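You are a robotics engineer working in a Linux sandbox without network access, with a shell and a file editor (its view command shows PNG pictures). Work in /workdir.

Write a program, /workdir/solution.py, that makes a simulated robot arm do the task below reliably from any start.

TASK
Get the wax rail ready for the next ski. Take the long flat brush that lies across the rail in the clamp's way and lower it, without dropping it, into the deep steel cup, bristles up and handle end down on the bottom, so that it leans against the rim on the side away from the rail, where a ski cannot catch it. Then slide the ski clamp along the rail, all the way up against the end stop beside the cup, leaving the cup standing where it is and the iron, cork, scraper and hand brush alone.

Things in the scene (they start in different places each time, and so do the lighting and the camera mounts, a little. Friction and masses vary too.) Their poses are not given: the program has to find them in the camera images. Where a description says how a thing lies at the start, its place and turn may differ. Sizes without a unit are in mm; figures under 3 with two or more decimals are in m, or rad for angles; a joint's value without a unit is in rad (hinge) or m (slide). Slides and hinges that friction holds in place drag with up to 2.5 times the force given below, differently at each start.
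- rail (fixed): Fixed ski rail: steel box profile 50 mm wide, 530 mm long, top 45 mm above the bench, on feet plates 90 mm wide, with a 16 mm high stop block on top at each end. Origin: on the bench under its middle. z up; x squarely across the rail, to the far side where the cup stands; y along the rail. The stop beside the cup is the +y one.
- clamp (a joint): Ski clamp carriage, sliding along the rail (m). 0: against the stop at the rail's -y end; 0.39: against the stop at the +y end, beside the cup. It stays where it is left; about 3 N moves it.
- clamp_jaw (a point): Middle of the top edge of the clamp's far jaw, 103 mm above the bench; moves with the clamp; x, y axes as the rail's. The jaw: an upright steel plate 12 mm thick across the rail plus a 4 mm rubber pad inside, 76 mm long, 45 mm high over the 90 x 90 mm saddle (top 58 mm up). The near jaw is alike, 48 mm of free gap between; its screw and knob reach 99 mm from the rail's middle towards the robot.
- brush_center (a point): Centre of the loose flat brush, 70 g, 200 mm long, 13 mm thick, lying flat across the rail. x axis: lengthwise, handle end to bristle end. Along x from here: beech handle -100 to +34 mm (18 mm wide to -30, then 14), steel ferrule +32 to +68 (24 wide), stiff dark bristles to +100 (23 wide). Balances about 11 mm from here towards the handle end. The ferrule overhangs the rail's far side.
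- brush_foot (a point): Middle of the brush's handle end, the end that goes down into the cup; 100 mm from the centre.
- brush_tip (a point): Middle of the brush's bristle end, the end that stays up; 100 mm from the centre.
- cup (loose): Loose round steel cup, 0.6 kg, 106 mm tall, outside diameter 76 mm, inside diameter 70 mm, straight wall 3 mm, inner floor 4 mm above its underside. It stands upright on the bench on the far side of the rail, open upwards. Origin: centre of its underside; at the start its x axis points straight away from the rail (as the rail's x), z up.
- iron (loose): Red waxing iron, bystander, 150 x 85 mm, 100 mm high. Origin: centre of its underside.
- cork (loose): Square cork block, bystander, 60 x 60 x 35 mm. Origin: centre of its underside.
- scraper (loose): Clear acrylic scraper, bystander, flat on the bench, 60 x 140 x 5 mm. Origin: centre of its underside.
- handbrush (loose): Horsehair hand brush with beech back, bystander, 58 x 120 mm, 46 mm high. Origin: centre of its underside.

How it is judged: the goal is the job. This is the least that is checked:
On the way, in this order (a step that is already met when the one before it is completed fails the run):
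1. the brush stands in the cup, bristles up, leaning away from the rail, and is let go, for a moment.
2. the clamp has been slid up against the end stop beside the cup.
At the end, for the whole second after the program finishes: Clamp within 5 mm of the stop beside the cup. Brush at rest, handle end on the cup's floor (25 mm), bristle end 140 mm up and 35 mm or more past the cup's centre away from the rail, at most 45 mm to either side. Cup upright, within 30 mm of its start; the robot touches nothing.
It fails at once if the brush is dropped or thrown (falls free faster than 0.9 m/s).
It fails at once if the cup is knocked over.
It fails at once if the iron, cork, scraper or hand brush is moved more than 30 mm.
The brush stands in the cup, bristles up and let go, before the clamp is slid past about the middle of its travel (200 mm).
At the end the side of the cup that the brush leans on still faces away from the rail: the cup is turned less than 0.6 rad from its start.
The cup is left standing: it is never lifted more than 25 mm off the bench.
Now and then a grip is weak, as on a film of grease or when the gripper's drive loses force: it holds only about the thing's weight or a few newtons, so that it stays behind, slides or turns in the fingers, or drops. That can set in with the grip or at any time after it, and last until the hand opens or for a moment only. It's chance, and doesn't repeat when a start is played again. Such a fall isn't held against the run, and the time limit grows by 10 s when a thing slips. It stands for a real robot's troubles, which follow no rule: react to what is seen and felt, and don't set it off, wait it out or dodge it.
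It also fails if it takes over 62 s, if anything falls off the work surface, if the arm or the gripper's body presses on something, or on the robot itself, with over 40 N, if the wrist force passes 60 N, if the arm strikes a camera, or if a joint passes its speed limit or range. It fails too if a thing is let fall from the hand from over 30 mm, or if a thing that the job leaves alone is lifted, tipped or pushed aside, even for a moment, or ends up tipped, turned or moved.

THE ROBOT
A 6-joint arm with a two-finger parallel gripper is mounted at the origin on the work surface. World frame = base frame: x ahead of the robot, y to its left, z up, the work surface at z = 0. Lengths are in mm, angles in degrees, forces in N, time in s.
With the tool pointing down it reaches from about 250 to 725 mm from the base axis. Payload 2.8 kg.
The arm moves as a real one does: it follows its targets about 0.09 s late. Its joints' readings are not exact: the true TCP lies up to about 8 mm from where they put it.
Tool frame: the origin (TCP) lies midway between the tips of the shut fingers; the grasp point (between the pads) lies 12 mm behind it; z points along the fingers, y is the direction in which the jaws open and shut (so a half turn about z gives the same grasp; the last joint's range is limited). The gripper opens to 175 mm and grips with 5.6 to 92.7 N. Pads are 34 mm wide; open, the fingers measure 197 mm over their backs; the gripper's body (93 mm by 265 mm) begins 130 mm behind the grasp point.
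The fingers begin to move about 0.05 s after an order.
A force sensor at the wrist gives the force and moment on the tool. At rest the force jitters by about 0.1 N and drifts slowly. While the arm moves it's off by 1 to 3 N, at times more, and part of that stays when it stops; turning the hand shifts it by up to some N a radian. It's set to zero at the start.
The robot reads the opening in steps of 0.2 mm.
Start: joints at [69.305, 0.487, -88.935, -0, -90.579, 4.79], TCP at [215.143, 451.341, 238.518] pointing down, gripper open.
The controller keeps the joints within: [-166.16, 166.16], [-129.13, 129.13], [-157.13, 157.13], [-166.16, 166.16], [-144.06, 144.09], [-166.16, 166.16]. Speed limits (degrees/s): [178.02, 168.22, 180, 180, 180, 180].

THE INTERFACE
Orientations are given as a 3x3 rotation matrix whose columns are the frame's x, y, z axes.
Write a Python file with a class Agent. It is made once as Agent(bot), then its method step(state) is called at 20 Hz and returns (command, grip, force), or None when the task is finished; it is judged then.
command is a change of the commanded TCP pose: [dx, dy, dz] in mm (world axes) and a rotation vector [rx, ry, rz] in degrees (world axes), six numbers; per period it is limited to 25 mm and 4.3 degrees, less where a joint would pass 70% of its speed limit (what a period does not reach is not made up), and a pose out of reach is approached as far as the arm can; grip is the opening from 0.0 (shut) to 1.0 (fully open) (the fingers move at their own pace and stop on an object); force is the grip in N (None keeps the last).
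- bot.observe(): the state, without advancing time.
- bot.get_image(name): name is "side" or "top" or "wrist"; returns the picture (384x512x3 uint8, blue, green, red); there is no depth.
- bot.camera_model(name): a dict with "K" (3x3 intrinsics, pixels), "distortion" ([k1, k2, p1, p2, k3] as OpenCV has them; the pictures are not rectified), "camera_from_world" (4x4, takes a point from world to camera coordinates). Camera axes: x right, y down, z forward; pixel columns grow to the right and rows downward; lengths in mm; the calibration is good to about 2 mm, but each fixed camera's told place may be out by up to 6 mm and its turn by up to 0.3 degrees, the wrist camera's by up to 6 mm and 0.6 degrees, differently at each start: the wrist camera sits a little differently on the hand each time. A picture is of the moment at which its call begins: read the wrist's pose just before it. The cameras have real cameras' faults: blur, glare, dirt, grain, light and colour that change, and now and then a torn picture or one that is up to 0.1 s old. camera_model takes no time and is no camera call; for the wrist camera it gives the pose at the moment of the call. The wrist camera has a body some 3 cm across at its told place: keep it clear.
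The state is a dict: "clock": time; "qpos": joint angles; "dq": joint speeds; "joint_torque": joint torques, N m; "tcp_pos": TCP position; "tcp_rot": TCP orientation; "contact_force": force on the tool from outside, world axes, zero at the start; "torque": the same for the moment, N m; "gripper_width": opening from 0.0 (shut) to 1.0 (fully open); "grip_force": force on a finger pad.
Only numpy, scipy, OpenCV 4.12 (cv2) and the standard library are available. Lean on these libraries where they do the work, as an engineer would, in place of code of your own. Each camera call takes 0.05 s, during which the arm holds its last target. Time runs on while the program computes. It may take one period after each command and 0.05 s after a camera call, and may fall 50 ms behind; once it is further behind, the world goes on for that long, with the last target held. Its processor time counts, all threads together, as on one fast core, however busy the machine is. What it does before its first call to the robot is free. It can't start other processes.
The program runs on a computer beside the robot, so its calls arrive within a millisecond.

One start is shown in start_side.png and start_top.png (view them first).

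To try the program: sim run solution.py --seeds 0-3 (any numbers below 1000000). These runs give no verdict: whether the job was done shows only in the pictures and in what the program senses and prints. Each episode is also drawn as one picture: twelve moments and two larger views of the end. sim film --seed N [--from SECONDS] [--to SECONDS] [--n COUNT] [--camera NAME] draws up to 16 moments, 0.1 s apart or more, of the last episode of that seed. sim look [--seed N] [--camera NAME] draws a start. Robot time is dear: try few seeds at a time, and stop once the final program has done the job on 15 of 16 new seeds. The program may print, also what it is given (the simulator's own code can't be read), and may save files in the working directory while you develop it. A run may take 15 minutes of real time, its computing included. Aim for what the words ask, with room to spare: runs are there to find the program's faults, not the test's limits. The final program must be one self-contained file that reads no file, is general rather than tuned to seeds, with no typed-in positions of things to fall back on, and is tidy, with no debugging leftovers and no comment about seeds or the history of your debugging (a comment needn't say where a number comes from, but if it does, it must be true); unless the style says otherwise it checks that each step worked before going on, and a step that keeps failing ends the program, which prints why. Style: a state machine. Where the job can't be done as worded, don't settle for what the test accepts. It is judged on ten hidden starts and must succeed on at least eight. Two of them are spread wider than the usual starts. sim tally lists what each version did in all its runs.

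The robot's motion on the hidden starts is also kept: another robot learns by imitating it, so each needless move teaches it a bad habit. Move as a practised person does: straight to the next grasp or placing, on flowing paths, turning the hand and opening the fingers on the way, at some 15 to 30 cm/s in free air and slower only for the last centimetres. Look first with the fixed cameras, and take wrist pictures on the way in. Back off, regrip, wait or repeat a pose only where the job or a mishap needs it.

View /workdir/start_side.png

View /workdir/start_top.png

```bash
cd /workdir; ls -la; sim --help; sim run --help; sim look --help; sim film --help; nproc; python3 -V; pip list 2>/dev/null
```

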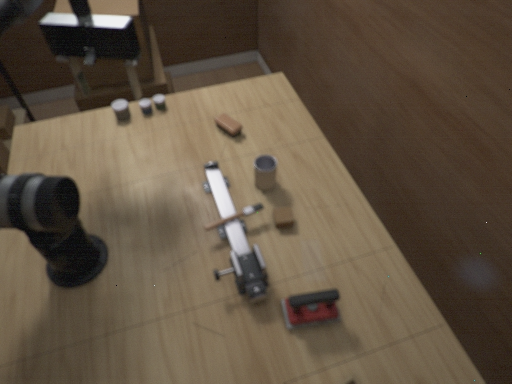

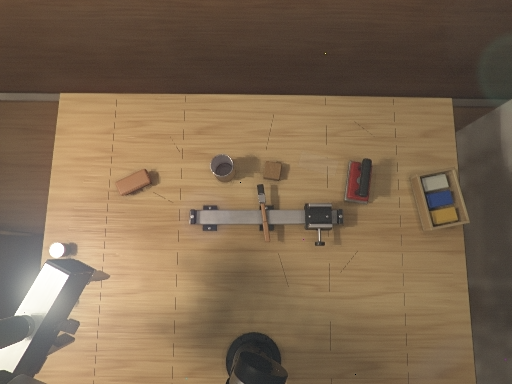

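```text
total 516
drwxr-xr-x  3 agent agent   4096 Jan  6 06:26 .
drwxr-xr-x 23 root  root    4096 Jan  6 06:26 ..
drwxr-xr-x  2 agent agent   4096 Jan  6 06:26 pics
-rw-r--r--  1 agent agent 281796 Jan  1  1970 start_side.png
-rw-r--r--  1 agent agent 232692 Jan  1  1970 start_top.png
usage: sim [-h] {run,look,film,tally} ...

positional arguments:
  {run,look,film,tally}

options:
  -h, --help            show this help message and exit
usage: sim run [-h] [--seeds SEEDS] [--film] program

positional arguments:
  program

options:
  -h, --help     show this help message and exit
  --seeds SEEDS
  --film
usage: sim look [-h] [--seed SEED] [--camera CAMERA]

options:
  -h, --help       show this help message and exit
  --seed SEED
  --camera CAMERA
usage: sim film [-h] [--seed SEED] [--from START] [--to STOP] [--n N]
                [--camera CAMERA]

options:
  -h, --help       show this help message and exit
  --seed SEED
  --from START
  --to STOP
  --n N
  --camera CAMERA
4
Python 3.13.15
```

```bash
cd /workdir; mkdir -p data; cat > probe.py <<'E'
import numpy as np, cv2, pickle, time, os
class Agent:
    def __init__(s,bot):
        s.bot=bot
    def step(s,st):
        b=s.bot
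        d={'st':st}
        for n in ['top','side','wrist']:
            d[n+'_m']=b.camera_model(n); d[n]=b.get_image(n)
        k=len(os.listdir('/workdir/data'))
        pickle.dump(d,open(f'/workdir/data/s{k:03d}.pkl','wb'))
        np.set_printoptions(precision=4,suppress=True)
        if k==0:
            print(st)
            for n in ['top','side','wrist']: print(n,d[n+'_m'])
        return None
E
time sim run probe.py --seeds 0-1; ls data pics; sim look --seed 2; sim tally
```

```text
seed 0: ran (1.45 s)
  peaks (forces smoothed over 0.04 s; joint_speed as a share of its limit): {'wrist_N': 0.03, 'joint_speed': 0.0}
  printed:
    {'clock': 0.0, 'qpos': array([ 69.3043,   0.5108, -88.941 ,   0.0065, -90.5793,   4.788 ]), 'dq': array([ 0.095 , -0.045 , -0.1534, -0.082 , -0.1533, -0.0115]), 'joint_torque': array([  0.0154, -33.6248,  31.471 ,  -1.1857,   0.044 ,   0.0079]), 'tcp_pos': array([215.0815, 451.2902, 238.2494]), 'tcp_rot': array([[ 0.4303,  0.9027, -0.0003],
           [ 0.9027, -0.4303, -0.0005],
           [-0.0005, -0.0001, -1.    ]]), 'contact_force': array([0., 0., 0.]), 'torque': array([-0.0001, -0.0009,  0.0005]), 'grip_force': 0.0, 'gripper_width': 0.9995827140733965}
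    top {'K': array([[345.12  ,   0.    , 263.2173],
           [  0.    , 344.7467, 191.98  ],
           [  0.    ,   0.    ,   1.    ]]), 'distortion': array([-0.0546,  0.0641,  0.0003, -0.    , -0.0207]), 'camera_from_world': array([[   0.011 ,   -0.9999,    0.0004,  -26.2379],
           [  -0.987 ,   -0.0109,   -0.1602,  573.0382],
           [   0.1602,    0.0014,   -0.9871, 1151.0857],
           [   0.    ,    0.    ,    0.    ,    1.    ]])}
    side {'K': array([[370.4907,   0.    , 255.6653],
           [  0.    , 370.3307, 195.948 ],
           [  0.    ,   0.    ,   1.    ]]), 'distortion': array([-0.0074, -0.0532, -0.0006,  0.    ,  0.0362]), 'camera_from_world': array([[   0.9503,   -0.3111,   -0.0105, -545.4226],
           [  -0.2476,   -0.735 ,   -0.6312,  178.2776],
           [   0.1886,    0.6024,   -0.7755, 1131.7842],
           [   0.    ,    0.    ,    0.    ,    1.    ]])}
    wrist {'K': array([[187.1035,   0.    , 254.1399],
           [  0.    , 186.667 , 190.3297],
           [  0.    ,   0.    ,   1.    ]]), 'distortion': array([0., 0., 0., 0., 0.]), 'camera_from_world': array([[  0.9027,  -0.4302,  -0.0005,  11.8117],
           [ -0.4181,  -0.8775,   0.2351, 455.3476],
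           [ -0.1016,  -0.2121,  -0.972 , 604.7572],
           [  0.    ,   0.    ,   0.    ,   1.    ]])}
seed 1: ran (1.45 s)
  peaks (forces smoothed over 0.04 s; joint_speed as a share of its limit): {'wrist_N': 0.03, 'joint_speed': 0.0}
2 run
data:
s000.pkl
s001.pkl

pics:
picture: /workdir/pics/look_1.png
version 1, probe.py: 2 runs, on seeds 0-1; peak wrist force 0 N, highest fall 0 mm, largest shift of a thing to be left alone 0 mm
The program as it stands hasn't run.

real	0m7.533s
user	0m0.058s
sys	0m0.020s
```

```bash
cd /workdir; sim run probe.py --seeds 2-15 | grep -v peaks; ls pics; cat > mont.py <<'E'
import pickle,cv2,numpy as np,glob
fs=sorted(glob.glob('data/s*.pkl'))
D=[pickle.load(open(f,'rb')) for f in fs]
for n in ['top','side','wrist']:
    ims=[d[n] for d in D[:16]]
    cv2.imwrite(f'm_{n}.png',np.vstack([np.hstack(ims[i*4:i*4+4]) for i in range(4)]))
np.set_printoptions(precision=2,suppress=True)
for d in D:
    T=np.eye(4);T[:3,:3]=d['st']['tcp_rot'];T[:3,3]=d['st']['tcp_pos']
    print(d['st']['qpos'],d['st']['tcp_pos'],[np.linalg.inv(d[n+'_m']['camera_from_world'])[:3,3] for n in ['top','side']])
print(np.linalg.inv(T)@np.linalg.inv(d['wrist_m']['camera_from_world']))
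E
python3 mont.py
```

View /workdir/m_top.png

View /workdir/m_side.png

View /workdir/m_wrist.png

```text
seed 2: ran (1.45 s)
seed 3: ran (1.45 s)
seed 4: ran (1.45 s)
seed 5: ran (1.45 s)
seed 6: ran (1.45 s)
seed 7: ran (1.45 s)
seed 8: ran (1.45 s)
seed 9: ran (1.45 s)
seed 10: ran (1.45 s)
seed 11: ran (1.45 s)
seed 12: ran (1.45 s)
seed 13: ran (1.45 s)
seed 14: ran (1.45 s)
seed 15: ran (1.45 s)
14 run
look_1.png
[ 69.3    0.51 -88.94   0.01 -90.58   4.79] [215.08 451.29 238.25] [array([ 381.53,  -21.57, 1228.02]), array([ 348.97, -720.48,  984.55])]
[ 69.31   0.51 -88.94   0.01 -90.58   4.79] [215.08 451.28 238.23] [array([ 380.89,   -0.9 , 1209.91]), array([ 365.44, -723.05,  980.37])]
[ 69.31   0.51 -88.94   0.01 -90.58   4.79] [215.06 451.29 238.24] [array([ 378.71,  -29.56, 1211.15]), array([ 350.44, -712.14,  988.49])]
[ 69.31   0.51 -88.94   0.   -90.58   4.79] [215.08 451.29 238.24] [array([ 384.73,  -21.84, 1241.38]), array([ 355.39, -723.49,  998.66])]
[ 69.31   0.51 -88.94   0.01 -90.58   4.79] [215.07 451.29 238.23] [array([ 407.61,  -33.07, 1244.06]), array([ 366.38, -709.97,  977.34])]
[ 69.31   0.51 -88.94   0.01 -90.58   4.79] [215.07 451.29 238.23] [array([ 397.58,  -30.07, 1233.69]), array([ 341.98, -711.56,  978.48])]
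[ 69.3    0.51 -88.94   0.01 -90.58   4.79] [215.08 451.27 238.24] [array([ 376.54,  -16.94, 1208.09]), array([ 350.5 , -696.76,  971.1 ])]
[ 69.3    0.51 -88.94   0.   -90.58   4.79] [215.09 451.28 238.23] [array([ 365.75,  -21.69, 1218.38]), array([ 341.61, -726.41,  978.39])]
[ 69.31   0.51 -88.94   0.01 -90.58   4.79] [215.07 451.28 238.22] [array([ 380.86,   -7.39, 1244.26]), array([ 373.79, -702.75,  979.4 ])]
[ 69.31   0.51 -88.94   0.01 -90.58   4.79] [215.05 451.3  238.25] [array([ 395.63,  -26.69, 1226.82]), array([ 341.2 , -699.54,  982.83])]
[ 69.31   0.51 -88.94   0.01 -90.58   4.79] [215.07 451.29 238.22] [array([ 377.24,  -28.6 , 1230.72]), array([ 359.67, -697.21,  977.49])]
[ 69.31   0.51 -88.94   0.   -90.58   4.79] [215.08 451.28 238.23] [array([ 392.24,  -20.3 , 1244.13]), array([ 365.72, -734.39,  988.94])]
[ 69.31   0.51 -88.94   0.01 -90.58   4.79] [215.07 451.29 238.23] [array([ 389.2 ,   -7.88, 1215.55]), array([ 366.81, -700.11,  998.78])]
[ 69.31   0.51 -88.94   0.01 -90.58   4.79] [215.07 451.29 238.24] [array([ 404.97,  -11.02, 1238.96]), array([ 372.27, -719.71,  990.14])]
[ 69.3    0.51 -88.94   0.01 -90.58   4.79] [215.08 451.29 238.21] [array([ 410.11,   -6.43, 1219.03]), array([ 342.29, -729.35,  993.1 ])]
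[ 69.3    0.51 -88.94   0.01 -90.58   4.79] [215.08 451.28 238.23] [array([ 410.58,  -33.23, 1237.12]), array([ 369.05, -717.15,  979.83])]
[[   0.     -0.97   -0.23   84.72]
 [   1.      0.     -0.    -11.6 ]
 [   0.     -0.23    0.97 -242.56]
 [   0.      0.      0.      1.  ]]
```

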